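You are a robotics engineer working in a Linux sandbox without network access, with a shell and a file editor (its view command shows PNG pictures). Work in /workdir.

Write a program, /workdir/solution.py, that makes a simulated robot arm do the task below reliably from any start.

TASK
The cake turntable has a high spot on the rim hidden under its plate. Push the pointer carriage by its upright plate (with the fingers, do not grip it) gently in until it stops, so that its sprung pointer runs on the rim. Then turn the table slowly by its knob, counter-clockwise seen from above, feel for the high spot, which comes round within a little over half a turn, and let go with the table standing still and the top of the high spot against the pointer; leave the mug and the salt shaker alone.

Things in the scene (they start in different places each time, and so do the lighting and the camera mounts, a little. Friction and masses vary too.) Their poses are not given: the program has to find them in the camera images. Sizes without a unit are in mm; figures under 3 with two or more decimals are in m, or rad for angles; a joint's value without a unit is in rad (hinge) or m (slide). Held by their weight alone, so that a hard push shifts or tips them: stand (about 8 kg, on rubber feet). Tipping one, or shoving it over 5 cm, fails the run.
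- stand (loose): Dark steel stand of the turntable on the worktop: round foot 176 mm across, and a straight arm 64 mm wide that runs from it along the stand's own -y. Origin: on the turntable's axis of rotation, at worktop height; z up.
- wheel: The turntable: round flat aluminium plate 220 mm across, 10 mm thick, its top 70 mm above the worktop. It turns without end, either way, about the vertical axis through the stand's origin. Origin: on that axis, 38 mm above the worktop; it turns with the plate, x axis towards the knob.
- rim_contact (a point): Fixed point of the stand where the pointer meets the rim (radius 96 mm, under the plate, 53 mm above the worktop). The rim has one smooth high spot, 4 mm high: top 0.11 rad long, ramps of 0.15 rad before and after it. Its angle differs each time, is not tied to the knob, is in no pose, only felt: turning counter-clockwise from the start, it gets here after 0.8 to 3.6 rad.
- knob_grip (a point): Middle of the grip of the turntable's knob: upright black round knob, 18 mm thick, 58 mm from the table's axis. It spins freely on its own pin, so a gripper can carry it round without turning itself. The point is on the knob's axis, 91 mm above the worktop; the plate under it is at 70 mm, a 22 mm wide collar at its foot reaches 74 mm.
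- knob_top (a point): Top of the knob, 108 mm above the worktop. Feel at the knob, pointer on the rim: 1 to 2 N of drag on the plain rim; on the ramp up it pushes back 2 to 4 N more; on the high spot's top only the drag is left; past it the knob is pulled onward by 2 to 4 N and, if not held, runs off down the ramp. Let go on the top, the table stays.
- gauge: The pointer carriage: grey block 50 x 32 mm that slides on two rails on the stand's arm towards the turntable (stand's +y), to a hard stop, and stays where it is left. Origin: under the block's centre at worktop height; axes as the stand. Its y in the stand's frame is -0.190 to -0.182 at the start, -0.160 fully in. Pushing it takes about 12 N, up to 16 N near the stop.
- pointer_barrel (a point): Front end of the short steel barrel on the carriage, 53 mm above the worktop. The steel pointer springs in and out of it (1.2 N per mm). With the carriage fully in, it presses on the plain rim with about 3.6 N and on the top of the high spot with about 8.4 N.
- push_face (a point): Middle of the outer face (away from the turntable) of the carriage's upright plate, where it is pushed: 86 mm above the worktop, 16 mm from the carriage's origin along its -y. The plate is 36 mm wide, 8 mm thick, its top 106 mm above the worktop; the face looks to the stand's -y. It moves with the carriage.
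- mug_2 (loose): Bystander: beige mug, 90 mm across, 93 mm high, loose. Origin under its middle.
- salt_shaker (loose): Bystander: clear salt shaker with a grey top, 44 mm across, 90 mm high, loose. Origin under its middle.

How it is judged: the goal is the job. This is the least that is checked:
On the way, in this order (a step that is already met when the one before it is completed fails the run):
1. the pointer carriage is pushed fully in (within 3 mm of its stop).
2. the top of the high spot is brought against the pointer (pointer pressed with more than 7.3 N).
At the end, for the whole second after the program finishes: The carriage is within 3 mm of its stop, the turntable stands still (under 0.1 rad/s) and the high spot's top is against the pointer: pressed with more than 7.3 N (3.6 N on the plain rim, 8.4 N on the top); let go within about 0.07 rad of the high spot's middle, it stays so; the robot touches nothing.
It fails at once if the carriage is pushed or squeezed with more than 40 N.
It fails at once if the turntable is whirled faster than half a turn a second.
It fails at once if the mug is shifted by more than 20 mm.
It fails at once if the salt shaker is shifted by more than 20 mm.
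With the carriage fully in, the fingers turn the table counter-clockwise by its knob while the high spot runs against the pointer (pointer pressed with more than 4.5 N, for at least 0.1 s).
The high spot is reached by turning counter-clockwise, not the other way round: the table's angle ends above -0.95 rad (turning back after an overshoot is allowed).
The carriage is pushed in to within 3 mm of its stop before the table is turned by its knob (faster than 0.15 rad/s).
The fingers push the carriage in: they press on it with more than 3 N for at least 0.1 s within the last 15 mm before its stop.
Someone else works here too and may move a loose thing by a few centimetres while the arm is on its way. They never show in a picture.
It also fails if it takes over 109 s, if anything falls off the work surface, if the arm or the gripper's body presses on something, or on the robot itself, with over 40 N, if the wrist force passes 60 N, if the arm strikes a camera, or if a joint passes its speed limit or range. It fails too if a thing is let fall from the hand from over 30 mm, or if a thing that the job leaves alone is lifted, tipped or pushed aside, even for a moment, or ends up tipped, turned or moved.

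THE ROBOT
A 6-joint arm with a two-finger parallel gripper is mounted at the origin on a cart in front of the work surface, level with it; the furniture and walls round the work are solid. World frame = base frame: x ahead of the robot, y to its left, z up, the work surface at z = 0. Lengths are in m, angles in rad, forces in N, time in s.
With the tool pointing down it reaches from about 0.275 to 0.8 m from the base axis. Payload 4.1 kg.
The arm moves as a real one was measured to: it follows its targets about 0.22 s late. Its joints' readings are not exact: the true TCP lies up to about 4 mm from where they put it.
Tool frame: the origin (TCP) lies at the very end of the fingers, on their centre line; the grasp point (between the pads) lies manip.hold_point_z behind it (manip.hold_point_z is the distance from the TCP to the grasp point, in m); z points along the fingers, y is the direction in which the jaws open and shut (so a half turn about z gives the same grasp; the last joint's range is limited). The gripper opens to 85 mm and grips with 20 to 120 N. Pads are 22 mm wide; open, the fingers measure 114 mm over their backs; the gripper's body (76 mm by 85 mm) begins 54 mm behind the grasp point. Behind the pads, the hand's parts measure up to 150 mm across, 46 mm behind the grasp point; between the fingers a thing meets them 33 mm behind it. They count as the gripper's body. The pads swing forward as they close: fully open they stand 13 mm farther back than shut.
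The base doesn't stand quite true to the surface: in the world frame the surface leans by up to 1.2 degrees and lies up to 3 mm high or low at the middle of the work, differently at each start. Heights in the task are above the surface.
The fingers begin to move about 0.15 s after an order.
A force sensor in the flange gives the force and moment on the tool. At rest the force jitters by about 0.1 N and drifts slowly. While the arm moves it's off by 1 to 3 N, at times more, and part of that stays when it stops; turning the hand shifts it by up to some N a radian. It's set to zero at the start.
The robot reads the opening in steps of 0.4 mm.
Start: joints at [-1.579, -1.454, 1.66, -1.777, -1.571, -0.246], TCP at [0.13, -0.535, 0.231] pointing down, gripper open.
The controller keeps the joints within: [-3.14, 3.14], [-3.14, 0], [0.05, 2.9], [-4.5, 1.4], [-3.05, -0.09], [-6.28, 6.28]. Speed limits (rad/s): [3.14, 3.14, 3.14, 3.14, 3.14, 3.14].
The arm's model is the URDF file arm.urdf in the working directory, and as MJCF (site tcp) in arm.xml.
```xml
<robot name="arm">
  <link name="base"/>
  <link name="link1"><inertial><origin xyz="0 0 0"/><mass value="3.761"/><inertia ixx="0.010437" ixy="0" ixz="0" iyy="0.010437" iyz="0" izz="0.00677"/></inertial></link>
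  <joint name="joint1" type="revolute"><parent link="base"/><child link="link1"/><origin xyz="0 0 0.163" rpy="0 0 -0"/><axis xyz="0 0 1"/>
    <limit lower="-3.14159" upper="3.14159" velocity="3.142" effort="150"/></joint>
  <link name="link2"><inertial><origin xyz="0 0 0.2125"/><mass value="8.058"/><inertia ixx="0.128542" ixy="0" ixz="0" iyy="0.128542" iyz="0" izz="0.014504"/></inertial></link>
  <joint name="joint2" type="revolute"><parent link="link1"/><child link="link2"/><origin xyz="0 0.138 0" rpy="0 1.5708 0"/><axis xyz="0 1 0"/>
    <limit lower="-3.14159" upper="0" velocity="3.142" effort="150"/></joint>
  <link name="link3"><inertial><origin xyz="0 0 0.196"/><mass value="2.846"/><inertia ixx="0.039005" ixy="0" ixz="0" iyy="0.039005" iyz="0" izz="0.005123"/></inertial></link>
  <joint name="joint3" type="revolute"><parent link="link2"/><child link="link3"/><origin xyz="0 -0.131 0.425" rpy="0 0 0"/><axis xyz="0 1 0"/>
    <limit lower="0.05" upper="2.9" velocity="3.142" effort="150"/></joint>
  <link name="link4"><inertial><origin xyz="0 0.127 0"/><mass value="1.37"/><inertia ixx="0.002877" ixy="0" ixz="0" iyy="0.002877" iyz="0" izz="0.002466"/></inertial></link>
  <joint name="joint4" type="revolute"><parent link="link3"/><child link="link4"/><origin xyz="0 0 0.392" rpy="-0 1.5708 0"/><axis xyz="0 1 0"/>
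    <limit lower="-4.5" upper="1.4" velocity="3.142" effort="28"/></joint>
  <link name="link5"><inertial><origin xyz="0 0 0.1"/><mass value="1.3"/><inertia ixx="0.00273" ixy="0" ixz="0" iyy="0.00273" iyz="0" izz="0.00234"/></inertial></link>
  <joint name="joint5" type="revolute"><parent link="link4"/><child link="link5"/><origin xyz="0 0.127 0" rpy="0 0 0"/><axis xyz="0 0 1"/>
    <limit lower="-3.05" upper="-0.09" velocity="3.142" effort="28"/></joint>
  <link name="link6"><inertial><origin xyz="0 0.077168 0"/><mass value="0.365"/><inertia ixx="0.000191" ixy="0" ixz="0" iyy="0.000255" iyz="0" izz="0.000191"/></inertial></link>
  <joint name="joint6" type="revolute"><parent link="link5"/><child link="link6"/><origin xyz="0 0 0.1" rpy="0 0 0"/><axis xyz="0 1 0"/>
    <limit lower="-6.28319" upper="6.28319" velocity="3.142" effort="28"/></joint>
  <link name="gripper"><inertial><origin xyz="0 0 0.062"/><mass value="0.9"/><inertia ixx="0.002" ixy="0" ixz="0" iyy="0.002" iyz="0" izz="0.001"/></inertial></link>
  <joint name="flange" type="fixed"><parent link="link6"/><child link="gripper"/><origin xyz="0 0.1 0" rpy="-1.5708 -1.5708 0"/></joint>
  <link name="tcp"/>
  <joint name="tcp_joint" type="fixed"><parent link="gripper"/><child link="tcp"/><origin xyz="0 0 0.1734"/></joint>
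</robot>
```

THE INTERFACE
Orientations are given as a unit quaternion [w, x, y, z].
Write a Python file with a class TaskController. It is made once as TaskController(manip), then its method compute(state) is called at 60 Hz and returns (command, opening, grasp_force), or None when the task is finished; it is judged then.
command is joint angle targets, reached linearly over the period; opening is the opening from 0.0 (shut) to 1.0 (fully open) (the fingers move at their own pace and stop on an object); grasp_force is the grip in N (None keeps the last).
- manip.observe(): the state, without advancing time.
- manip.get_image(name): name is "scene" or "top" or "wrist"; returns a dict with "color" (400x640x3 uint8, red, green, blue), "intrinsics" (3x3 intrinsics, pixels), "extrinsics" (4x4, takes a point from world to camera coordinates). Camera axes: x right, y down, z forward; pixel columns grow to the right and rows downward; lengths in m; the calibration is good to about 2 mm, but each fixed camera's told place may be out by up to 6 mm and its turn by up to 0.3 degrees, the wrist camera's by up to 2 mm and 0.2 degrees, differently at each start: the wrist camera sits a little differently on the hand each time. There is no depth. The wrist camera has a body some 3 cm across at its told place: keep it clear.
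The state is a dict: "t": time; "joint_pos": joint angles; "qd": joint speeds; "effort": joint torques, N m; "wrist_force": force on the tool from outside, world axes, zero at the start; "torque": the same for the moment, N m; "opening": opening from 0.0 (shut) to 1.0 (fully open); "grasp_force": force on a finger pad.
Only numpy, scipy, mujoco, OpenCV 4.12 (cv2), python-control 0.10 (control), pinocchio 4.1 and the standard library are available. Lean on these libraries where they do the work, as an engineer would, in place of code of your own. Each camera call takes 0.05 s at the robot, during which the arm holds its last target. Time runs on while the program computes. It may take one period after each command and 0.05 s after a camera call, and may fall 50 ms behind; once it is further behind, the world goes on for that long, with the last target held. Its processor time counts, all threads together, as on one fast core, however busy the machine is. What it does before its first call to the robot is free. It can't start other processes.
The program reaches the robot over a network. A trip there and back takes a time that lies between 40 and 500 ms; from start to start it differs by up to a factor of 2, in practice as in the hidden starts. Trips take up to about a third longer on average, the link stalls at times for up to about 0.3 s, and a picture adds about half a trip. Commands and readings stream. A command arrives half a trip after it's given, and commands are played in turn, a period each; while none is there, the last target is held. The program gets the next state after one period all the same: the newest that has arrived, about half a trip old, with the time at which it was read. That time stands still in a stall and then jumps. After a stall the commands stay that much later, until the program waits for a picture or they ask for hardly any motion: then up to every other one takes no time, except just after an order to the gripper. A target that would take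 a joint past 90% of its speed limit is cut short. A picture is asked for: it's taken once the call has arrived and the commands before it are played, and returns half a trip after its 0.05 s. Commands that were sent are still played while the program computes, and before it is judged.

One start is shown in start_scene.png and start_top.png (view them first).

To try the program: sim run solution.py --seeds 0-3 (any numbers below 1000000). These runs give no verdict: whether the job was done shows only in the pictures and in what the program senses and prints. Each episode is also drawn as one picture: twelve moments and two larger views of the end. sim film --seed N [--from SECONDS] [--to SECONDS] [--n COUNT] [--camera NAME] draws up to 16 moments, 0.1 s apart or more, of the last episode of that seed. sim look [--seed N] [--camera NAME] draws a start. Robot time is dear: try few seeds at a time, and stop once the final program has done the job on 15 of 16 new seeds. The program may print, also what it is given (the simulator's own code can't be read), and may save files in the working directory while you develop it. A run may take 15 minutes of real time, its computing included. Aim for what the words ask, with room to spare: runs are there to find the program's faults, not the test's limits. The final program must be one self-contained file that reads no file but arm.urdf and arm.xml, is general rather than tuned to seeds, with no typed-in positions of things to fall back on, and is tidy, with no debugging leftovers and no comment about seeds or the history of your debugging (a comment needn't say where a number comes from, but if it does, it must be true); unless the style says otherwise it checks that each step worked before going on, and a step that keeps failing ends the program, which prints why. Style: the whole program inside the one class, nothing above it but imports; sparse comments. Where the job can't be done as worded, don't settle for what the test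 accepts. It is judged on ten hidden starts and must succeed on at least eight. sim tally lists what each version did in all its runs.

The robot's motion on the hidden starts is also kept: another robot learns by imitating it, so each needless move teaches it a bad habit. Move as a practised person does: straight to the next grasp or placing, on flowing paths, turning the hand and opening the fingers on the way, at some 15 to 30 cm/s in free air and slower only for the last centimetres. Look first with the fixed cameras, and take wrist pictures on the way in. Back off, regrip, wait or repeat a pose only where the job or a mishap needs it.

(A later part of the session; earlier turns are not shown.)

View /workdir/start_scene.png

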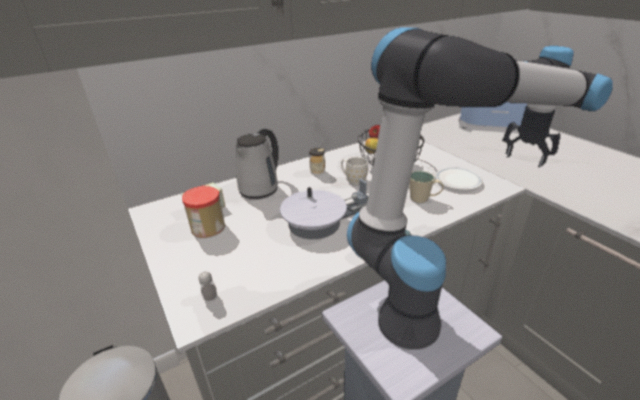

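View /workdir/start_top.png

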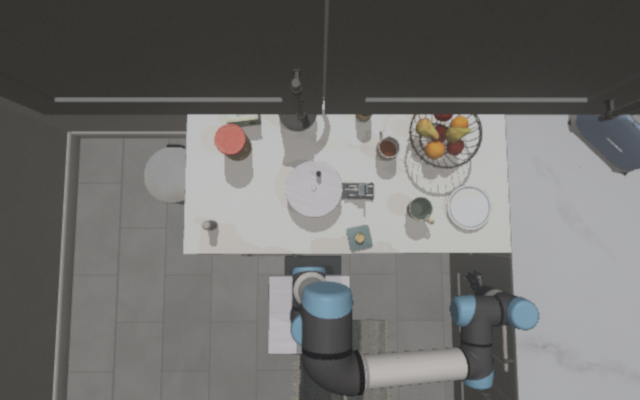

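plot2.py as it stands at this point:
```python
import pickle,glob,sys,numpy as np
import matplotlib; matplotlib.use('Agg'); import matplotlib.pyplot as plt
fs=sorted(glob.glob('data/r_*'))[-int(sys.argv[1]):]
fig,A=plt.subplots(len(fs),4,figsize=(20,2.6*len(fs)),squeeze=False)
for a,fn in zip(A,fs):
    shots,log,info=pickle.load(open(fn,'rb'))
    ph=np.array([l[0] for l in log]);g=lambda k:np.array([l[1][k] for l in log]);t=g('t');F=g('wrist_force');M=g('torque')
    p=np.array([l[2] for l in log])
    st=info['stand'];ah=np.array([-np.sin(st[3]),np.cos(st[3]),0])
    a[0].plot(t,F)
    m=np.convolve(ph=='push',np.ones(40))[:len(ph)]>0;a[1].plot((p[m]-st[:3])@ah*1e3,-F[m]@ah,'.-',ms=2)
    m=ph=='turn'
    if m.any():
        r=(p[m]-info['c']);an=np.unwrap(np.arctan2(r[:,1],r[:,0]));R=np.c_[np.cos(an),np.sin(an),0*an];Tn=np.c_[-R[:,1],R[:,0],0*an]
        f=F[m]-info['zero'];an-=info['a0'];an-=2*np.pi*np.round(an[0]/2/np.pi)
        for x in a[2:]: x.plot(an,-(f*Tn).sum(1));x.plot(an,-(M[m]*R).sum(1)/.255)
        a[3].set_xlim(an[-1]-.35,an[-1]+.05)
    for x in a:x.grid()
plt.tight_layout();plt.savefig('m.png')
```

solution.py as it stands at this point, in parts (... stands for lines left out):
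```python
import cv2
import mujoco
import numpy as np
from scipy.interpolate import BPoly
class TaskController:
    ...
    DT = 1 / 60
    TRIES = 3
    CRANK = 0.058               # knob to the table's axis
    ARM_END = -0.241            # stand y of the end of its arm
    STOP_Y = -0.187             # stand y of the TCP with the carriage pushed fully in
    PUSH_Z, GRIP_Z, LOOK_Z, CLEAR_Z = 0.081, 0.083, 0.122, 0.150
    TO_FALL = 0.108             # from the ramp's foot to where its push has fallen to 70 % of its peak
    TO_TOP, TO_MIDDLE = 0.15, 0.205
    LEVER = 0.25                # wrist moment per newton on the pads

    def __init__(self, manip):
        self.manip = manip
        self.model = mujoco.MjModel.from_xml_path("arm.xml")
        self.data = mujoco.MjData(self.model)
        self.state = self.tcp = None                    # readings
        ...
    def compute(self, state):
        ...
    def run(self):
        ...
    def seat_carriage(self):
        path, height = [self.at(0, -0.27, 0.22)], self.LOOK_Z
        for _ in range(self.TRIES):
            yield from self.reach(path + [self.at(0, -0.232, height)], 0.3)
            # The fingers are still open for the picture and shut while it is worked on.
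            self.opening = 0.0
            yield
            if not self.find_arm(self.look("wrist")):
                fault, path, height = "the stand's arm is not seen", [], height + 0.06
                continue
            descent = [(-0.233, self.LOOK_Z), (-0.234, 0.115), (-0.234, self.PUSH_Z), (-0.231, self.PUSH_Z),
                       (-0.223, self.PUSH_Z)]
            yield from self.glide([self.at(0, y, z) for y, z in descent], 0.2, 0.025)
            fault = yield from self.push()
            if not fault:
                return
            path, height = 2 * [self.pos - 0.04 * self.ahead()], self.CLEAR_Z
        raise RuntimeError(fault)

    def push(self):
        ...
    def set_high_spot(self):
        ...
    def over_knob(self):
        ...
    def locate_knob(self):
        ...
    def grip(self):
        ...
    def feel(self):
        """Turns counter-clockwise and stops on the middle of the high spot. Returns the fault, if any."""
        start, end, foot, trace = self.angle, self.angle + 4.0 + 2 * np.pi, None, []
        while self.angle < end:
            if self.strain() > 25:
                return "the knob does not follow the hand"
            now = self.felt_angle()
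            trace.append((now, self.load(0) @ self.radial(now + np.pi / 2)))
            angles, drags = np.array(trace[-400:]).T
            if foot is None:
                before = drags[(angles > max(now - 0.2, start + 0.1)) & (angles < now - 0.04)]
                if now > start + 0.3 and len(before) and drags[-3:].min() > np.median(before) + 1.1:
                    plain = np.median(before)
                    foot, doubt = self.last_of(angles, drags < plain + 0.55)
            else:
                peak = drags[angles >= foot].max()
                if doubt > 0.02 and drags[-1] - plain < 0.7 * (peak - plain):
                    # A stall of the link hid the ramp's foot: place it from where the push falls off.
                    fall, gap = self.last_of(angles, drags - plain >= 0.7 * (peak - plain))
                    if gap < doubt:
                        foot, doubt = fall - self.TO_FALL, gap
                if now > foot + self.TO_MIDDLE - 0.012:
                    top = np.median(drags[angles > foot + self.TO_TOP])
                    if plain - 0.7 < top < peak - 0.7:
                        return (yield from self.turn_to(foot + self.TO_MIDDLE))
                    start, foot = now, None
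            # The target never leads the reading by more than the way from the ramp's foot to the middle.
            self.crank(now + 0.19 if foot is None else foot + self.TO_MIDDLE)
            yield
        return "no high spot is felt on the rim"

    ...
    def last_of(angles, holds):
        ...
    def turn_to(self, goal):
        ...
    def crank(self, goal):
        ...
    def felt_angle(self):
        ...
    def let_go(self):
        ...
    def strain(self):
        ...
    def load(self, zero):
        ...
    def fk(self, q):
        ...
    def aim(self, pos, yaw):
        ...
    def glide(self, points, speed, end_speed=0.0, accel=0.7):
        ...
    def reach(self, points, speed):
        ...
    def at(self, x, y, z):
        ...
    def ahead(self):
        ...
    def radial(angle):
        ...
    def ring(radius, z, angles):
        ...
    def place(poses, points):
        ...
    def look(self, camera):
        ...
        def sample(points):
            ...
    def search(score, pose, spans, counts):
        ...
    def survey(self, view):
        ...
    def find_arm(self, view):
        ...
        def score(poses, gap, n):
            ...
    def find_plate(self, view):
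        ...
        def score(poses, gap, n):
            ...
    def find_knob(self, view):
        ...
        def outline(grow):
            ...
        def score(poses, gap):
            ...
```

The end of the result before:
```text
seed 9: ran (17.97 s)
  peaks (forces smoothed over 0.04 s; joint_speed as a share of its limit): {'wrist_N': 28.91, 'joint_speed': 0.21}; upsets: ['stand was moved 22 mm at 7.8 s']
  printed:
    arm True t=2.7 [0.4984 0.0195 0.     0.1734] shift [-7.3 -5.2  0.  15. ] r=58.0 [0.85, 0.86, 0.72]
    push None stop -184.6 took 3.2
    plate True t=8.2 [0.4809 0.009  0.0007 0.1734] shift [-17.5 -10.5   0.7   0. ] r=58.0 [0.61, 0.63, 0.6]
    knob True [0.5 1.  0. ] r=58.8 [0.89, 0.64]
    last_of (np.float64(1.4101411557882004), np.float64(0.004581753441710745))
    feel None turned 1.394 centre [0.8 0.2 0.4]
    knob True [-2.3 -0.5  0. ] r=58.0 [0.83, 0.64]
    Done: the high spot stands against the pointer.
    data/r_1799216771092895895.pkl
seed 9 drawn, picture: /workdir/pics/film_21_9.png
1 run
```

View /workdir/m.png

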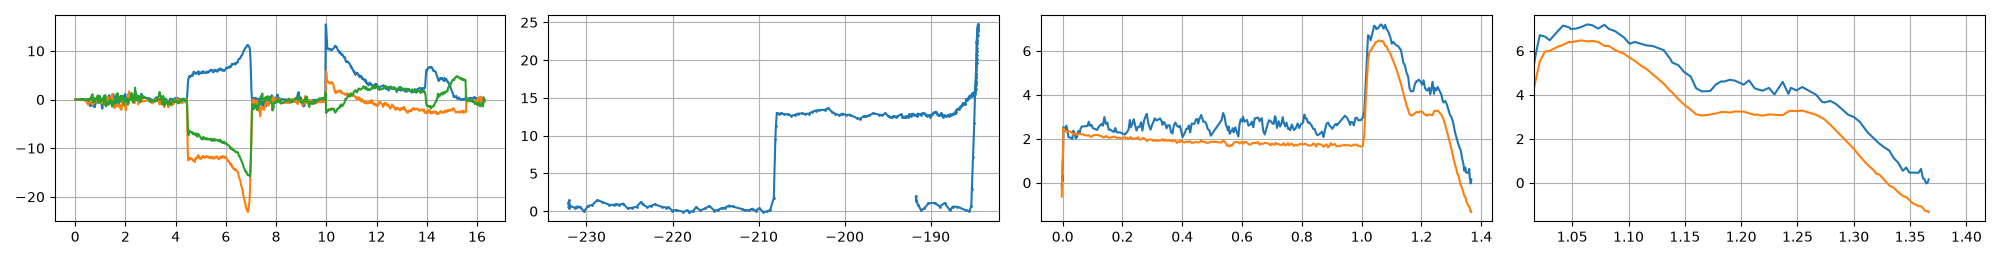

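```bash
cd /workdir; python - <<'E'
s=open('solution.py').read()
s=s.replace('''                    top = np.median(drags[angles > foot + self.TO_TOP])
                    if plain - 0.7 < top < peak - 0.7:
''','''                    top = np.median(drags[-3:])
                    if top < plain - 0.5:
                        return "the table has passed the top of the high spot"
                    if top < plain + 0.7 * (peak - plain):
''')
s=s.replace("    TO_TOP, TO_MIDDLE = 0.15, 0.205\n","    TO_MIDDLE = 0.205           # from the ramp's foot to the middle of the top\n")
open('solution.py','w').write(s)
t=open('inj1.py').read(); t=t[t.index('B2=TaskController'):]
open('inj1.py','w').write(s+open('wrap.txt').read()+t)
E
sim run inj1.py --seeds 9-9; python plot2.py 1
```

View /workdir/m.png

```text
seed 9: ran (27.26 s)
  peaks (forces smoothed over 0.04 s; joint_speed as a share of its limit): {'wrist_N': 28.91, 'joint_speed': 0.21}; upsets: ['stand was moved 22 mm at 7.8 s']
  printed:
    arm True t=2.7 [0.4984 0.0195 0.     0.1734] shift [-7.3 -5.2  0.  15. ] r=58.0 [0.85, 0.86, 0.72]
    push None stop -184.6 took 3.2
    plate True t=8.2 [0.4809 0.009  0.0007 0.1734] shift [-17.5 -10.5   0.7   0. ] r=58.0 [0.61, 0.63, 0.6]
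    knob True [0.5 1.  0. ] r=58.8 [0.89, 0.64]
    last_of (np.float64(1.4101411557882004), np.float64(0.004581753441710745))
    feel the table has passed the top of the high spot turned 1.394 centre [0.8 0.2 0.4]
    plate True t=16.3 [ 0.4814  0.0095 -0.      0.1734] shift [ 0.5  0.5 -0.7  0. ] r=58.0 [0.32, 0.38, 0.35]
    knob True [-2.8 -0.5  0. ] r=58.1 [0.83, 0.66]
    stall
    last_of (np.float64(1.4325244728316258), np.float64(0.08223570702179384))
    last_of (np.float64(1.5080632753776797), np.float64(0.0025446213185755795))
    feel None turned 0.678 centre [ 0.1  0.  -0.2]
    knob True [-0.8  0.   0. ] r=58.0 [0.82, 0.64]
    Done: the high spot stands against the pointer.
    data/r_1799216856903818297.pkl
seed 9 drawn, picture: /workdir/pics/film_22_9.png
1 run
```

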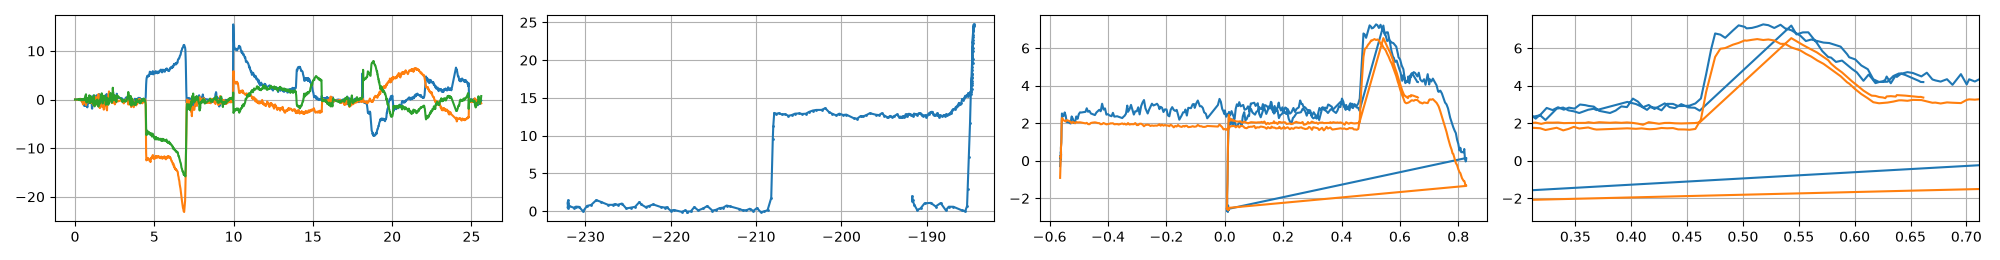

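```bash
cd /workdir; python - <<'E'
s=open('solution.py').read()
s=s.replace('''                        return (yield from self.turn_to(foot + self.TO_MIDDLE))
''','''                        print(f"High spot felt: {plain:.1f} N on the rim, {peak:.1f} N on the ramp, {top:.1f} N on top.")
                        return (yield from self.turn_to(foot + self.TO_MIDDLE))
''')
s=s.replace('''                return
            path, height = 2 *''','''                return
            print(f"Backing off: {fault}")
            path, height = 2 *''')
s=s.replace('''let go"
        raise''','''let go"
            print(f"Backing off: {fault}")
        raise''')
open('solution.py','w').write(s)
E
cat solution.py; awk 'length>122' solution.py
```

```bash
cd /workdir; sim run solution.py --seeds 100-103
```

```text
import cv2
import mujoco
import numpy as np
from scipy.interpolate import BPoly


class TaskController:
    """Pushes the pointer carriage in, then turns the table until its high spot is felt at the pointer.

    The steps are generators that yield once per control period. A pose is (x, y, z, yaw).
    """

    DT = 1 / 60
    TRIES = 3
    CRANK = 0.058               # knob to the table's axis
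    ARM_END = -0.241            # stand y of the end of its arm
    STOP_Y = -0.187             # stand y of the TCP with the carriage pushed fully in
    PUSH_Z, GRIP_Z, LOOK_Z, CLEAR_Z = 0.081, 0.083, 0.122, 0.150
    TO_FALL = 0.108             # from the ramp's foot to where its push has fallen to 70 % of its peak
    TO_MIDDLE = 0.205           # from the ramp's foot to the middle of the top
    LEVER = 0.25                # wrist moment per newton on the pads

    def __init__(self, manip):
        self.manip = manip
        self.model = mujoco.MjModel.from_xml_path("arm.xml")
        self.data = mujoco.MjData(self.model)
        self.state = self.tcp = None                    # readings
        self.q = self.pos = self.yaw = None             # targets
        self.opening = 1.0
        self.stand = self.knob = None                   # the stand's pose; the knob's axis at worktop height
        self.centre = self.angle = self.rate = None     # the hand's circle while it holds the knob
        self.zero = None
        self.job = self.run()

    def compute(self, state):
        self.state = state
        self.tcp, rot = self.fk(state["joint_pos"])
        if self.q is None:
            self.q = np.array(state["joint_pos"], float)
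            self.pos, self.yaw = self.tcp, np.arctan2(rot[0, 0], -rot[1, 0])
        try:
            next(self.job)
        except StopIteration:
            return None
        except RuntimeError as error:
            print(f"Giving up: {error}")
            return None
        return self.q.copy(), self.opening, 20.0

    # The job

    def run(self):
        self.survey(self.look("top"))
        yield from self.seat_carriage()
        yield from self.set_high_spot()
        print("Done: the high spot stands against the pointer.")

    def seat_carriage(self):
        path, height = [self.at(0, -0.27, 0.22)], self.LOOK_Z
        for _ in range(self.TRIES):
            yield from self.reach(path + [self.at(0, -0.232, height)], 0.3)
            # The fingers are still open for the picture and shut while it is worked on.
            self.opening = 0.0
            yield
            if not self.find_arm(self.look("wrist")):
                fault, path, height = "the stand's arm is not seen", [], height + 0.06
                continue
            descent = [(-0.233, self.LOOK_Z), (-0.234, 0.115), (-0.234, self.PUSH_Z), (-0.231, self.PUSH_Z),
                       (-0.223, self.PUSH_Z)]
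            yield from self.glide([self.at(0, y, z) for y, z in descent], 0.2, 0.025)
            fault = yield from self.push()
            if not fault:
                return
            print(f"Backing off: {fault}")
            path, height = 2 * [self.pos - 0.04 * self.ahead()], self.CLEAR_Z
        raise RuntimeError(fault)

    def push(self):
        """Slides the carriage until the force climbs well over its friction. Returns the fault, if any."""
        ahead, across = self.ahead(), self.radial(self.stand[3])
        y, brisk_until, end = -0.223, self.STOP_Y - 0.004, self.STOP_Y + 0.012
        zero, contact, forces, friction = self.state["torque"], None, [], None
        while y < end:
            load = self.load(zero)
            force, reached = load @ ahead, (self.tcp - self.stand[:3]) @ ahead
            if abs(load @ across) > 15 or (contact is not None and force < 3) or (forces and force > forces[-1] + 10):
                return "the fingers do not rest steadily on the carriage"
            if force > 7 and contact is None:
                contact, brisk_until, end = reached, min(brisk_until, reached + 0.022), reached + 0.04
            if contact is not None and reached > contact + 0.003:
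                forces.append(force)
                friction = min(np.median(forces[-9:]), friction or np.inf)
            if force > min((friction or 14) + 7, 26):
                seated = reached > min(self.STOP_Y - 0.006, contact + 0.021)
                return None if seated else "the carriage is blocked short of its stop"
            # The arm gives about 10 N per mm of lead, so near the stop the lead bounds the force despite the delay.
            # The pointer's spring is felt 3 mm before the stop; until then there is room for more lead.
            sliding = friction and reached > contact + 0.01
            room = np.clip(0.002 - (force - friction) / 1200, 0, 0.002) if sliding else 0
            limit = max(brisk_until, reached + 0.0027 + room)
            y += np.clip((limit - y) / 0.1, 0.0006, 0.025) * self.DT
            self.aim(self.at(0, y, self.PUSH_Z), self.yaw)
            yield
        return "the carriage's stop is not felt"

    def set_high_spot(self):
        back, turned = self.pos - 0.02 * self.ahead(), False
        yield from self.reach([back, back + [0, 0, 0.1], self.pos + [0, 0, 0.08], self.over_knob()], 0.25)
        for _ in range(self.TRIES):
            yield from self.locate_knob()
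            fault = yield from self.grip()
            if not fault and turned:
                fault = yield from self.turn_to(self.angle - 0.9)
            if not fault:
                turned = True
                fault = yield from self.feel()
            yield from self.let_go()
            if not fault:
                left = self.knob
                if self.find_knob(self.look("wrist")) and np.linalg.norm(self.knob - left) < 0.005:
                    return
                fault = "the table does not stay where it is let go"
            print(f"Backing off: {fault}")
        raise RuntimeError(fault)

    def over_knob(self):
        return self.knob - 0.02 * self.ahead() + [0, 0, self.CLEAR_Z]

    def locate_knob(self):
        for attempt in range(self.TRIES):
            if attempt:
                yield from self.glide([self.over_knob() + [0, 0, 0.03 * attempt]], 0.2)
            view = self.look("wrist")
            if self.find_plate(view) and self.find_knob(view):
                return
        raise RuntimeError("the plate and its knob are not seen")

    def grip(self):
        """Comes down over the knob and takes it. Returns the fault, if any."""
        yield from self.glide([self.knob + [0, 0, z] for z in (0.135, 0.12, self.GRIP_Z)], 0.18)
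        self.opening = 0.0
        self.zero = self.state["wrist_force"]
        self.angle, self.rate = np.arctan2(*(self.knob - self.stand[:3])[1::-1]), 0.0
        self.centre = self.pos - self.CRANK * self.radial(self.angle)
        for _ in range(120):
            gap, squeeze = self.state["opening"] * 0.085, self.state["grasp_force"]
            if gap < 0.013 or self.strain() > 35:
                break
            if gap < 0.022 and squeeze > 10 and self.strain() < 20:
                return None
            if gap > 0.03 and squeeze < 0.5:
                self.zero = 0.8 * self.zero + 0.2 * self.state["wrist_force"]
            yield
        return "the knob is not held squarely"

    def feel(self):
        """Turns counter-clockwise and stops on the middle of the high spot. Returns the fault, if any."""
        start, end, foot, trace = self.angle, self.angle + 4.0 + 2 * np.pi, None, []
        while self.angle < end:
            if self.strain() > 25:
                return "the knob does not follow the hand"
            now = self.felt_angle()
            trace.append((now, self.load(0) @ self.radial(now + np.pi / 2)))
            angles, drags = np.array(trace[-400:]).T
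            if foot is None:
                before = drags[(angles > max(now - 0.2, start + 0.1)) & (angles < now - 0.04)]
                if now > start + 0.3 and len(before) and drags[-3:].min() > np.median(before) + 1.1:
                    plain = np.median(before)
                    foot, doubt = self.last_of(angles, drags < plain + 0.55)
            else:
                peak = drags[angles >= foot].max()
                if doubt > 0.02 and drags[-1] - plain < 0.7 * (peak - plain):
                    # A stall of the link hid the ramp's foot: place it from where the push falls off.
                    fall, gap = self.last_of(angles, drags - plain >= 0.7 * (peak - plain))
                    if gap < doubt:
                        foot, doubt = fall - self.TO_FALL, gap
                if now > foot + self.TO_MIDDLE - 0.012:
                    top = np.median(drags[-3:])
                    if top < plain - 0.5:
                        return "the table has passed the top of the high spot"
                    if top < plain + 0.7 * (peak - plain):
                        print(f"High spot felt: {plain:.1f} N on the rim, {peak:.1f} N on the ramp, {top:.1f} N on top.")
                        return (yield from self.turn_to(foot + self.TO_MIDDLE))
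                    start, foot = now, None
            # The target never leads the reading by more than the way from the ramp's foot to the middle.
            self.crank(now + 0.19 if foot is None else foot + self.TO_MIDDLE)
            yield
        return "no high spot is felt on the rim"

    @staticmethod
    def last_of(angles, holds):
        """The angle at which a condition last ceased to hold, and the gap between the readings there."""
        i = np.flatnonzero(holds)[-1]
        return (angles[i] + angles[i + 1]) / 2, angles[i + 1] - angles[i]

    def turn_to(self, goal):
        for _ in range(600):
            if abs(self.felt_angle() - goal) < 0.015 and abs(self.angle - goal) < 0.002:
                return None
            if self.strain() > 25:
                break
            self.crank(goal)
            yield
        return "the knob does not follow the hand"

    def crank(self, goal):
        """One period along the knob's circle, giving way to the forces across it."""
        force, outward = self.state["wrist_force"] - self.zero, self.radial(self.felt_angle())
        self.centre = self.centre + 7e-5 * self.DT * (outward * (force @ outward) + [0, 0, force[2]])
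        wanted = np.clip((goal - self.angle) / 0.1, -0.3, 0.3)
        self.rate += np.clip(wanted - self.rate, -3 * self.DT, 3 * self.DT)
        self.angle += self.rate * self.DT
        self.aim(self.centre + self.CRANK * self.radial(self.angle), self.yaw)

    def felt_angle(self):
        x, y, _ = self.tcp - self.centre
        return self.angle + (np.arctan2(y, x) - self.angle + np.pi) % (2 * np.pi) - np.pi

    def let_go(self):
        self.opening = 1.0
        self.knob = self.stand[:3] + self.CRANK * self.radial(self.angle)
        for _ in range(150):
            yield
            if self.state["opening"] > 0.25 and self.state["grasp_force"] < 1:
                break
        else:
            raise RuntimeError("the fingers do not open")
        yield from self.glide([self.pos + [0, 0, self.CLEAR_Z - self.GRIP_Z]], 0.2)

    def strain(self):
        return np.linalg.norm(self.state["wrist_force"] - self.zero)

    def load(self, zero):
        """Level force of the fingers on a thing, from the wrist's moment, which is far less noisy than its force."""
        return np.cross(self.state["torque"] - zero, [0, 0, 1]) / self.LEVER

    # Motion

    def fk(self, q):
        self.data.qpos[:] = q
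        mujoco.mj_kinematics(self.model, self.data)
        return self.data.site("tcp").xpos.copy(), self.data.site("tcp").xmat.reshape(3, 3).copy()

    def aim(self, pos, yaw):
        """Fingers down; at the stand's yaw the jaws lie along its x and the camera on its -y side."""
        c, s = np.cos(yaw), np.sin(yaw)
        goal = np.array([[s, -c, 0], [-c, -s, 0], [0, 0, -1]])
        jac = np.zeros((6, 6))
        for _ in range(3):
            here, rot = self.fk(self.q)
            mujoco.mj_comPos(self.model, self.data)
            mujoco.mj_jacSite(self.model, self.data, jac[:3], jac[3:], self.model.site("tcp").id)
            self.q = self.q + np.linalg.solve(jac, np.r_[pos - here, cv2.Rodrigues(goal @ rot.T)[0].ravel()])
        self.pos, self.yaw = np.array(pos, float), yaw

    def glide(self, points, speed, end_speed=0.0, accel=0.7):
        """Follows a Bezier curve through free air, turning the hand to the stand's yaw on the way."""
        curve = BPoly(np.array([self.pos, *points])[:, None], [0, 1])
        u = np.linspace(0, 1, 200)
        arc = np.r_[0, np.cumsum(np.linalg.norm(np.diff(curve(u), axis=0), axis=1))]
        start, yaw, done, v = self.pos, self.yaw, 0.0, 0.0
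        while done < arc[-1]:
            if np.linalg.norm(self.tcp - start) > 0.02 and np.linalg.norm(self.state["wrist_force"]) > 45:
                raise RuntimeError("the hand has run into something")
            v = min(speed, v + accel * self.DT, np.sqrt(end_speed**2 + accel * (arc[-1] - done)))
            done = min(arc[-1], done + v * self.DT)
            share = done / arc[-1]
            self.aim(curve(np.interp(done, arc, u)), yaw + (self.stand[3] - yaw) * share**2 * (3 - 2 * share))
            yield

    def reach(self, points, speed):
        """Glides, and opens the fingers once they are clear of the carriage."""
        for _ in self.glide(points, speed):
            if self.pos[2] > 0.115:
                self.opening = 1.0
            yield

    # Geometry

    def at(self, x, y, z):
        return self.place(self.stand, [[x, y, z]])[0].astype(float)

    def ahead(self):
        return self.radial(self.stand[3] + np.pi / 2)

    @staticmethod
    def radial(angle):
        return np.array([np.cos(angle), np.sin(angle), 0.0])

    @staticmethod
    def ring(radius, z, angles):
        return np.c_[radius * np.cos(angles), radius * np.sin(angles), np.full(len(angles), z)]

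    @staticmethod
    def place(poses, points):
        poses, points = np.asarray(poses, np.float32), np.asarray(points, np.float32)
        x, y, z, yaw = (poses[..., i, None] for i in range(4))
        c, s = np.cos(yaw), np.sin(yaw)
        px, py, pz = points.T
        return np.stack([x + c * px - s * py, y + s * px + c * py, z + pz], -1)

    # Vision

    def look(self, camera):
        """Takes a picture. Returns a function that gives the log brightness at world points, and the camera's place."""
        shot = self.manip.get_image(camera)
        projection = shot["intrinsics"] @ shot["extrinsics"][:3]
        grey = cv2.cvtColor(shot["color"].astype(np.float32), cv2.COLOR_RGB2GRAY)
        shade = np.log(cv2.GaussianBlur(grey, (0, 0), 0.7) + 10)

        def sample(points):
            pixels = cv2.perspectiveTransform(points.astype(np.float32), projection)
            return cv2.remap(shade, pixels, None, cv2.INTER_LINEAR, borderMode=cv2.BORDER_REPLICATE)

        return sample, np.linalg.inv(shot["extrinsics"])[:3, 3]

    @staticmethod
    def search(score, pose, spans, counts):
        axes = [p + np.linspace(-s, s, n) for p, s, n in zip(pose, spans, counts)]
        poses = np.stack(np.meshgrid(*axes), -1).reshape(-1, 4)
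        scores = score(poses)
        return poses[scores.argmax()], scores.max()

    def survey(self, view):
        """Rough stand and knob from above: a dark dot on an even disc, with a dark bar sticking out from under it."""
        sample, _ = view
        grid = np.stack(np.meshgrid(np.arange(0.2, 0.8, 0.003), np.arange(-0.6, 0.6, 0.003), [0.09]), -1)[:, :, 0]
        flat = sample(grid)
        dot = cv2.erode(flat, cv2.circle(np.zeros((19, 19), np.uint8), (9, 9), 8, 1)) - flat
        peaks = (dot == cv2.dilate(dot, np.ones((9, 9)))) & (dot > 0.1)
        along, across = np.linspace(-0.135, -0.225, 5), (-0.02, 0, 0.02)
        bar, beside = ([[x, y, 0.015] for x in (-half, half) for y in along] + [[x, end, 0.015] for x in across]
                       for half, end in ((0.027, self.ARM_END + 0.007), (0.045, self.ARM_END - 0.018)))
        disc = self.ring(0.098, 0.07, np.arange(16) * np.pi / 8)
        yaws = np.arange(-np.pi, np.pi, 0.06)
        best = 0.0
        for knob in grid[peaks][np.argsort(-dot[peaks])[:6]] * [1, 1, 0]:
            hubs = knob + self.ring(self.CRANK, 0, np.arange(0, 2 * np.pi, 0.1))
            poses = np.c_[np.repeat(hubs, len(yaws), 0), np.tile(yaws, len(hubs))]
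            dark, light, plate = (sample(self.place(poses, points)) for points in (bar, beside, disc))
            score = np.minimum(light.mean(1), plate.mean(1)) - dark.mean(1) - 2 * plate.std(1)
            if score.max() > best:
                best, self.stand, self.knob = score.max(), poses[score.argmax()], knob
        if best < 0.1:
            raise RuntimeError("the turntable is not seen from above")

    def find_arm(self, view):
        """Fits the outline of the stand's arm, which may have been moved since it was last seen."""
        sample, _ = view
        pivot = 0.2

        def score(poses, gap, n):
            ys, xs = np.linspace(-0.218, -0.14, n) + pivot, np.linspace(-0.024, 0.024, n)
            edges = [([[side * 0.032, y, 0.012] for y in ys], [side * gap, 0, 0]) for side in (-1, 1)]
            edges.append(([[x, self.ARM_END + pivot, 0.01] for x in xs], [0, -gap, 0]))
            steps = [np.tanh(2 * (sample(self.place(poses, np.add(edge, out)))
                                  - sample(self.place(poses, np.subtract(edge, out))))).mean(1) for edge, out in edges]
            return (np.mean(steps, 0) + np.min(steps, 0)) / 2

        pose = np.r_[self.at(0, -pivot, 0), self.stand[3]]
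        pose, _ = self.search(lambda p: score(p, 0.003, 6), pose, (0.068, 0.068, 0, 0.35), (35, 35, 1, 15))
        pose, _ = self.search(lambda p: score(p, 0.0015, 16), pose, (0.004, 0.004, 0, 0.06), (9, 9, 1, 9))
        pose, fit = self.search(lambda p: score(p, 0.0008, 32), pose, (0.0012, 0.0012, 0, 0.02), (9, 9, 1, 9))
        if fit < 0.35:
            return False
        stand = np.r_[self.place(pose, [[0, pivot, 0]])[0], pose[3]]
        self.knob = self.place(np.r_[stand[:3], stand[3] - self.stand[3]], [self.knob - self.stand[:3]])[0].astype(float)
        self.stand = stand
        return True

    def find_plate(self, view):
        """Fits the plate's edge, which gives the axis and, by its size in the picture, the height."""
        sample, _ = view

        def score(poses, gap, n):
            angles = np.arange(n) * 2 * np.pi / n
            inner, outer = (sample(self.place(poses, self.ring(0.1095 + d, 0.069, angles))) for d in (-gap, gap))
            return np.tanh(10 * np.abs(outer - inner)).mean(1)

        pose, _ = self.search(lambda p: score(p, 0.002, 48), self.stand, (0.05, 0.05, 0.005, 0), (41, 41, 3, 1))
        pose, _ = self.search(lambda p: score(p, 0.0012, 90), pose, (0.006, 0.006, 0.006, 0), (9, 9, 7, 1))
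        pose, fit = self.search(lambda p: score(p, 0.0006, 180), pose, (0.002, 0.002, 0.002, 0), (9, 9, 7, 1))
        if fit < 0.2:
            return False
        self.stand, self.knob = pose, self.knob + (pose - self.stand)[:3]
        return True

    def find_knob(self, view):
        """Fits the knob's outline: its two flanks, the far edge of its top and the near edge of its foot."""
        sample, eye = view
        arc = np.linspace(-1.1, 1.1, 7)
        flanks = np.array([[0, side, z] for side in (-1, 1) for z in np.linspace(0.08, 0.1, 5)])

        def outline(grow):
            return np.r_[flanks * [1, 0.009 + grow, 1], self.ring(0.0085 + grow, 0.107, arc),
                         self.ring(-0.0087 - grow, 0.075, arc)]

        def score(poses, gap):
            poses[:, 3] = np.arctan2(poses[:, 1] - eye[1], poses[:, 0] - eye[0])
            inner, outer = (sample(self.place(poses, outline(d))) for d in (-gap, gap))
            return np.tanh(2 * (outer - inner)).mean(1)

        pose, _ = self.search(lambda p: score(p, 0.002), np.r_[self.knob, 0], (0.036, 0.036, 0, 0), (49, 49, 1, 1))
        pose, fit = self.search(lambda p: score(p, 0.0007), pose, (0.003, 0.003, 0, 0), (25, 25, 1, 1))
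        if fit < 0.4 or abs(np.linalg.norm((pose - self.stand)[:2]) - self.CRANK) > 0.005:
            return False
        self.knob = pose[:3]
        return True
```

```text
seed 100: ran (18.12 s)
  peaks (forces smoothed over 0.04 s; joint_speed as a share of its limit): {'wrist_N': 23.51, 'joint_speed': 0.33}
  printed:
    High spot felt: 2.6 N on the rim, 7.8 N on the ramp, 4.3 N on top.
    Done: the high spot stands against the pointer.
seed 101: ran (18.48 s)
  peaks (forces smoothed over 0.04 s; joint_speed as a share of its limit): {'wrist_N': 26.96, 'joint_speed': 0.24}
  printed:
    High spot felt: 3.2 N on the rim, 8.2 N on the ramp, 4.5 N on top.
    Done: the high spot stands against the pointer.
seed 102: ran (23.39 s)
  peaks (forces smoothed over 0.04 s; joint_speed as a share of its limit): {'wrist_N': 23.26, 'joint_speed': 0.28}; upsets: ['stand was moved 26 mm at 3.6 s']
  printed:
    High spot felt: 2.7 N on the rim, 7.9 N on the ramp, 4.3 N on top.
    Done: the high spot stands against the pointer.
seed 103: ran (23.31 s)
  peaks (forces smoothed over 0.04 s; joint_speed as a share of its limit): {'wrist_N': 21.29, 'joint_speed': 0.19}; upsets: ['stand was moved 18 mm at 3.0 s']
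  printed:
    High spot felt: 2.4 N on the rim, 7.2 N on the ramp, 3.7 N on top.
    Done: the high spot stands against the pointer.
seed 100 drawn, picture: /workdir/pics/film_26_100.png
seed 101 drawn, picture: /workdir/pics/film_26_101.png
seed 102 drawn, picture: /workdir/pics/film_26_102.png
seed 103 drawn, picture: /workdir/pics/film_26_103.png
4 run
```

View /workdir/pics/film_26_102.png

```bash
cd /workdir; sim film --seed 102 --from 2.4 --to 14.4 --n 16 --camera wrist; ls -t pics | head -1
```

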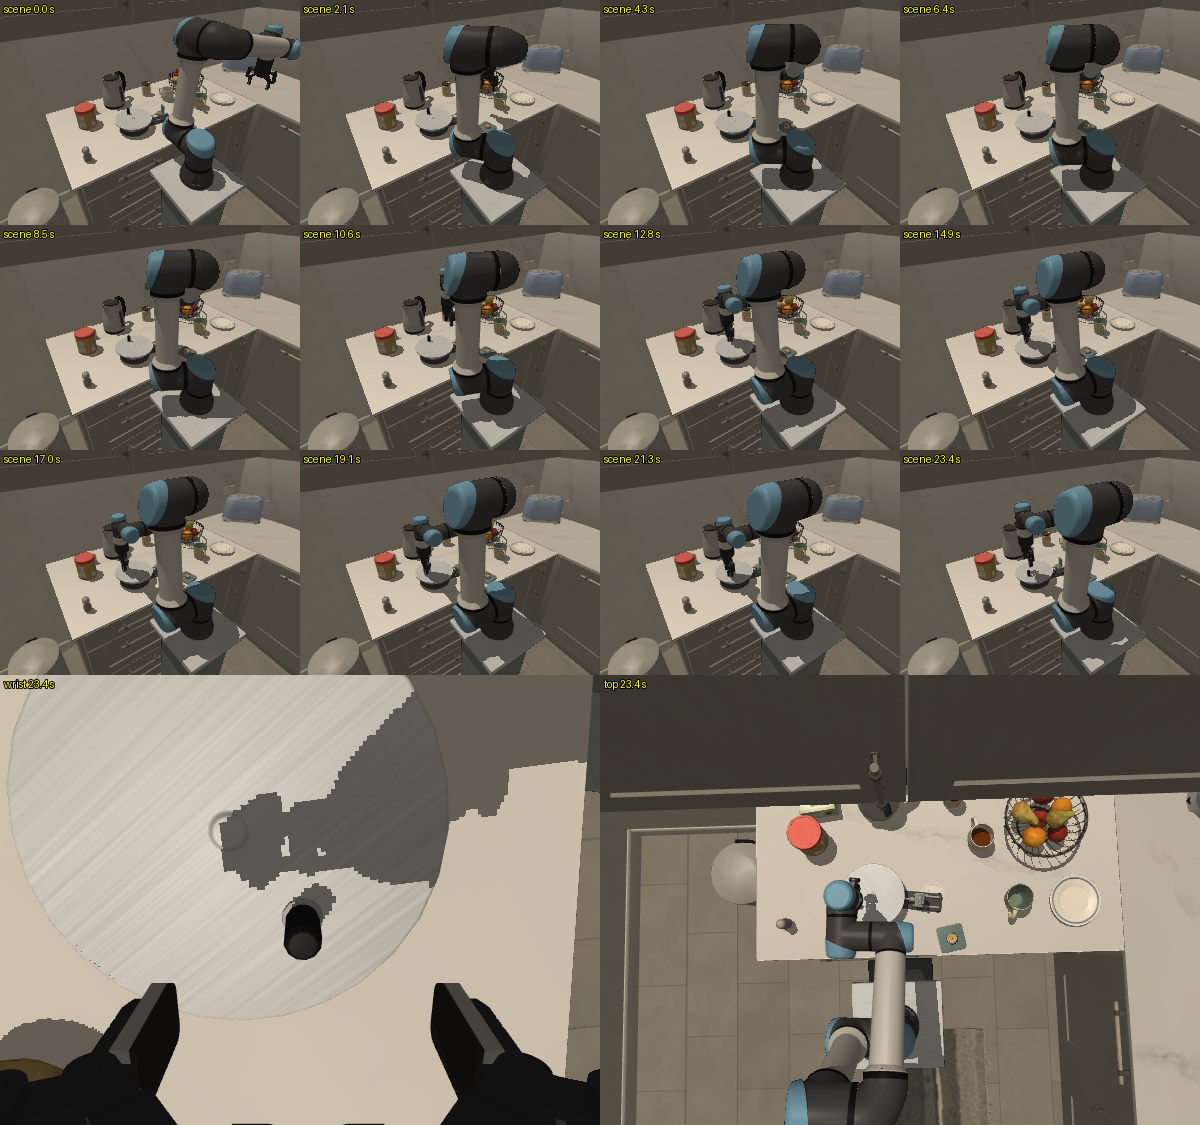

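```text
picture: /workdir/pics/part_1_102.png
part_1_102.png
```

```bash
cd /workdir; sed -i 's/self.angle + 4.0 + 2 \* np.pi, None/self.angle + 2 * np.pi + 0.5, None/' solution.py; grep -n "np.pi + 0.5" solution.py; sim run solution.py --seeds 200-207 | grep -v drawn
```

```text
158:        start, end, foot, trace = self.angle, self.angle + 2 * np.pi + 0.5, None, []
seed 200: ran (19.76 s)
  peaks (forces smoothed over 0.04 s; joint_speed as a share of its limit): {'wrist_N': 22.94, 'joint_speed': 0.32}
  printed:
    High spot felt: 3.4 N on the rim, 8.1 N on the ramp, 4.4 N on top.
    Done: the high spot stands against the pointer.
seed 201: ran (20.19 s)
  peaks (forces smoothed over 0.04 s; joint_speed as a share of its limit): {'wrist_N': 21.77, 'joint_speed': 0.24}
  printed:
    High spot felt: 2.6 N on the rim, 7.4 N on the ramp, 3.8 N on top.
    Done: the high spot stands against the pointer.
seed 202: ran (21.3 s)
  peaks (forces smoothed over 0.04 s; joint_speed as a share of its limit): {'wrist_N': 24.61, 'joint_speed': 0.23}
  printed:
    High spot felt: 2.4 N on the rim, 7.2 N on the ramp, 3.6 N on top.
    Done: the high spot stands against the pointer.
seed 203: ran (19.65 s)
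  peaks (forces smoothed over 0.04 s; joint_speed as a share of its limit): {'wrist_N': 25.26, 'joint_speed': 0.32}; upsets: ['stand was moved 23 mm at 7.7 s']
  printed:
    High spot felt: 3.0 N on the rim, 8.0 N on the ramp, 4.2 N on top.
    Done: the high spot stands against the pointer.
seed 204: ran (25.13 s)
  peaks (forces smoothed over 0.04 s; joint_speed as a share of its limit): {'wrist_N': 23.47, 'joint_speed': 0.31}
  printed:
    High spot felt: 2.7 N on the rim, 7.6 N on the ramp, 4.1 N on top.
    Done: the high spot stands against the pointer.
seed 205: ran (29.67 s)
  peaks (forces smoothed over 0.04 s; joint_speed as a share of its limit): {'wrist_N': 37.59, 'joint_speed': 0.32}; upsets: ['stand was moved 21 mm at 4.1 s']
  printed:
    Backing off: the carriage's stop is not felt
    High spot felt: 2.7 N on the rim, 7.5 N on the ramp, 4.0 N on top.
    Done: the high spot stands against the pointer.
seed 206: ran (23.31 s)
  peaks (forces smoothed over 0.04 s; joint_speed as a share of its limit): {'wrist_N': 24.97, 'joint_speed': 0.28}; upsets: ['stand was moved 22 mm at 8.3 s']
  printed:
    High spot felt: 3.0 N on the rim, 7.9 N on the ramp, 4.4 N on top.
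    Done: the high spot stands against the pointer.
seed 207: ran (21.16 s)
  peaks (forces smoothed over 0.04 s; joint_speed as a share of its limit): {'wrist_N': 23.9, 'joint_speed': 0.24}; upsets: ['stand was moved 16 mm at 2.7 s']
  printed:
    High spot felt: 2.0 N on the rim, 6.7 N on the ramp, 3.1 N on top.
    Done: the high spot stands against the pointer.
8 run
```

```bash
cd /workdir; sim film --seed 205 --from 3.6 --to 12.6 --n 16 --camera wrist; cp pics/$(ls -t pics | head -1) m2.png; sim run solution.py --seeds 208-215 | grep -v drawn
```

View /workdir/m2.png

```text
picture: /workdir/pics/part_2_205.png
seed 208: ran (18.13 s)
  peaks (forces smoothed over 0.04 s; joint_speed as a share of its limit): {'wrist_N': 22.97, 'joint_speed': 0.24}
  printed:
    High spot felt: 2.5 N on the rim, 7.6 N on the ramp, 4.1 N on top.
    Done: the high spot stands against the pointer.
seed 209: ran (21.69 s)
  peaks (forces smoothed over 0.04 s; joint_speed as a share of its limit): {'wrist_N': 24.53, 'joint_speed': 0.35}
  printed:
    High spot felt: 2.4 N on the rim, 7.5 N on the ramp, 3.9 N on top.
    Done: the high spot stands against the pointer.
seed 210: ran (26.12 s)
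  peaks (forces smoothed over 0.04 s; joint_speed as a share of its limit): {'wrist_N': 28.91, 'joint_speed': 0.25}; upsets: ['stand was moved 23 mm at 4.9 s']
  printed:
    Backing off: the fingers do not rest steadily on the carriage
    High spot felt: 2.3 N on the rim, 7.3 N on the ramp, 3.9 N on top.
    Done: the high spot stands against the pointer.
seed 211: ran (24.21 s)
  peaks (forces smoothed over 0.04 s; joint_speed as a share of its limit): {'wrist_N': 24.47, 'joint_speed': 0.23}; upsets: ['stand was moved 22 mm at 5.2 s']
  printed:
    Backing off: the fingers do not rest steadily on the carriage
    High spot felt: 2.6 N on the rim, 7.7 N on the ramp, 4.1 N on top.
    Done: the high spot stands against the pointer.
seed 212: ran (23.87 s)
  peaks (forces smoothed over 0.04 s; joint_speed as a share of its limit): {'wrist_N': 28.86, 'joint_speed': 0.2}
  printed:
    High spot felt: 2.8 N on the rim, 7.6 N on the ramp, 4.1 N on top.
    Done: the high spot stands against the pointer.
seed 213: ran (19.62 s)
  peaks (forces smoothed over 0.04 s; joint_speed as a share of its limit): {'wrist_N': 23.75, 'joint_speed': 0.28}
  printed:
    High spot felt: 2.7 N on the rim, 7.7 N on the ramp, 4.0 N on top.
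    Done: the high spot stands against the pointer.
seed 214: ran (19.66 s)
  peaks (forces smoothed over 0.04 s; joint_speed as a share of its limit): {'wrist_N': 22.1, 'joint_speed': 0.19}; upsets: ['stand was moved 24 mm at 3.9 s']
  printed:
    High spot felt: 2.7 N on the rim, 7.5 N on the ramp, 3.9 N on top.
    Done: the high spot stands against the pointer.
seed 215: ran (27.73 s)
  peaks (forces smoothed over 0.04 s; joint_speed as a share of its limit): {'wrist_N': 28.94, 'joint_speed': 0.19}; upsets: ['stand was moved 25 mm at 2.8 s']
  printed:
    High spot felt: 2.6 N on the rim, 7.8 N on the ramp, 4.4 N on top.
    Done: the high spot stands against the pointer.
8 run
```

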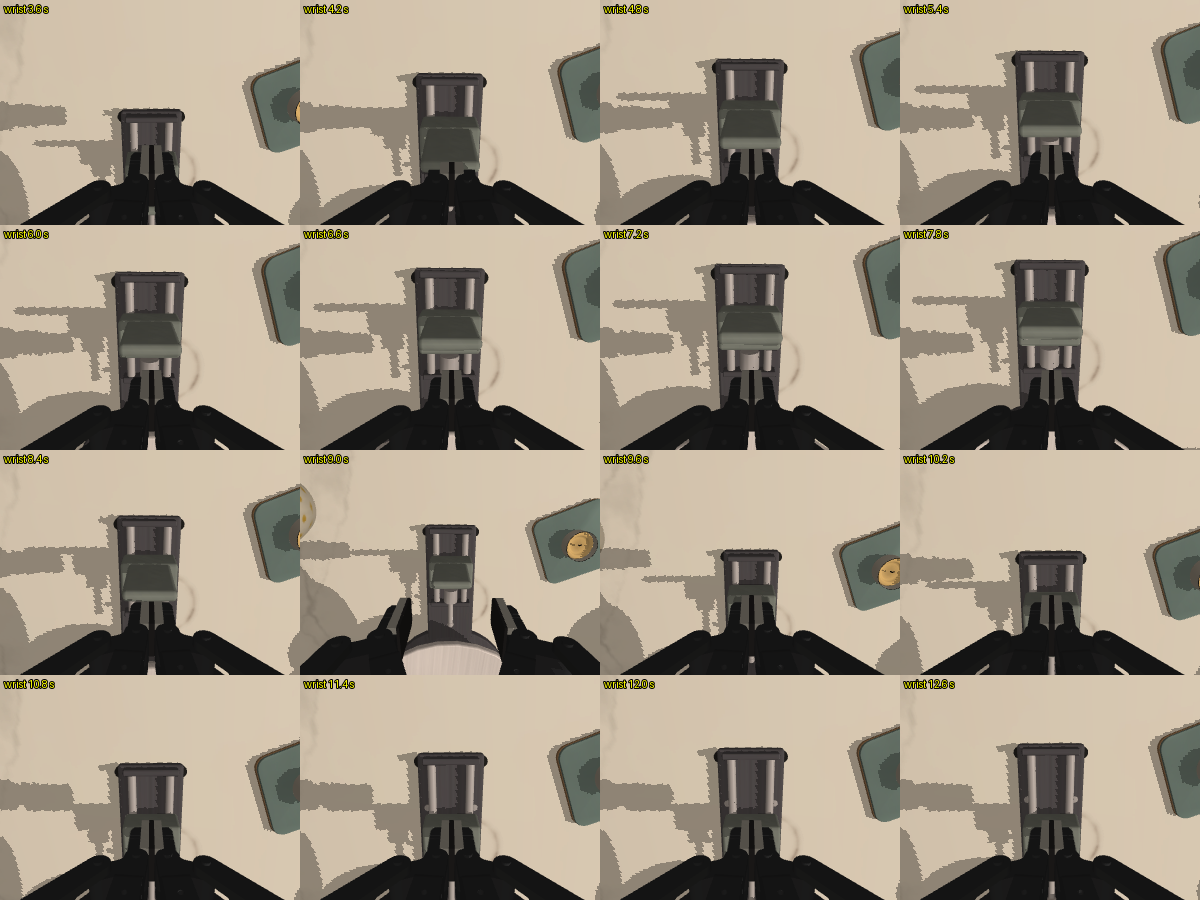

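```bash
cd /workdir; sim film --seed 205 --from 7.9 --to 9.0 --n 12 --camera wrist; cp pics/$(ls -t pics | head -1) m2.png; cat solution.py wrap.txt > dev.py; sim run dev.py --seeds 205-205; python - <<'E'
import pickle,glob,numpy as np
np.set_printoptions(suppress=True,linewidth=200)
shots,log,info=pickle.load(open(sorted(glob.glob('data/r_*'))[-1],'rb'))
st=info['stand'];ah=np.array([-np.sin(st[3]),np.cos(st[3]),0])
for l in log:
    if l[1]['t']<9.3 and np.linalg.norm(l[1]['wrist_force'])>5: print(l[0],round(l[1]['t'],2),l[1]['wrist_force'].round(1),round((l[2]-st[:3])@ah*1e3,1),round(l[2][2]*1e3,1))
E
```

View /workdir/m2.png

```text
picture: /workdir/pics/part_3_205.png
seed 205: ran (29.67 s)
  peaks (forces smoothed over 0.04 s; joint_speed as a share of its limit): {'wrist_N': 37.59, 'joint_speed': 0.32}; upsets: ['stand was moved 21 mm at 4.1 s']
  printed:
    arm True t=2.4 [ 0.5001  0.0108  0.     -0.1766] shift [-5.2 -5.7  0.  25. ] r=58.0 [0.88, 0.9, 0.81]
    push the carriage's stop is not felt stop -177.1 took 4.3
    Backing off: the carriage's stop is not felt
    arm True t=8.6 [ 0.4978 -0.0179  0.     -0.1866] shift [ -2.3 -28.7   0.  -10. ] r=58.0 [0.88, 0.91, 0.82]
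    push None stop -184.4 took 3.3
    plate True t=14.4 [ 0.4978 -0.0184  0.003  -0.1866] shift [ 0.  -0.5  3.   0. ] r=58.0 [0.55, 0.55, 0.51]
    knob True [0.5 3.7 0. ] r=57.4 [0.99, 0.81]
    High spot felt: 2.7 N on the rim, 7.5 N on the ramp, 4.0 N on top.
    feel None turned 2.927 centre [ 0.   0.2 -1. ]
    knob True [-0.5  0.3  0. ] r=58.6 [0.99, 0.8]
    Done: the high spot stands against the pointer.
    data/r_1799217333595351629.pkl
seed 205 drawn, picture: /workdir/pics/film_43_205.png
1 run
push 4.16 [ 1.8 12.5  1.3] -185.2 81.0
push 4.17 [ 3.  11.8 -0.8] -184.5 80.9
push 4.18 [ 2.  12.   0.3] -184.1 80.9
push 4.2 [ 1.7 11.6  1. ] -183.5 80.8
push 4.22 [ 1.3 11.8 -0.3] -182.8 80.7
push 4.24 [ 1.6 11.8  0.8] -182.3 80.7
push 4.26 [ 2.7 19.3  3.3] -181.9 80.7
push 4.26 [ 2.7 19.3  3.3] -181.9 80.7
push 4.28 [ 2.9 29.8  8.2] -181.0 80.7
push 4.29 [ 2.3 35.8 12.7] -180.1 80.6
push 4.32 [ 2.3 39.8 14. ] -178.7 80.6
push 4.33 [ 1.9 24.4  7. ] -178.1 80.6
push 4.35 [ 2.8 20.2  3.4] -178.0 80.7
push 4.36 [ 2.6 18.2  2.4] -178.0 80.7
push 4.38 [ 2.5 14.5  0.6] -177.9 80.7
push 4.39 [ 2.8 10.4 -0.9] -177.8 80.7
push 4.42 [ 3.1  5.3 -2.7] -177.6 80.7
 8.38 [  6.9  23.8 -23.1] -178.5 92.5
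 8.39 [  8.7  29.7 -27.7] -178.7 93.2
 8.4 [  9.5  30.2 -29. ] -178.9 93.8
 8.42 [  8.2  31.1 -29. ] -179.5 95.2
 8.43 [  7.3  31.  -29.6] -180.3 96.8
 8.47 [  5.2  26.4 -25. ] -182.7 100.7
 8.48 [  4.5  23.4 -22.8] -184.1 102.9
 8.5 [  2.9  21.  -20. ] -185.4 105.2
```

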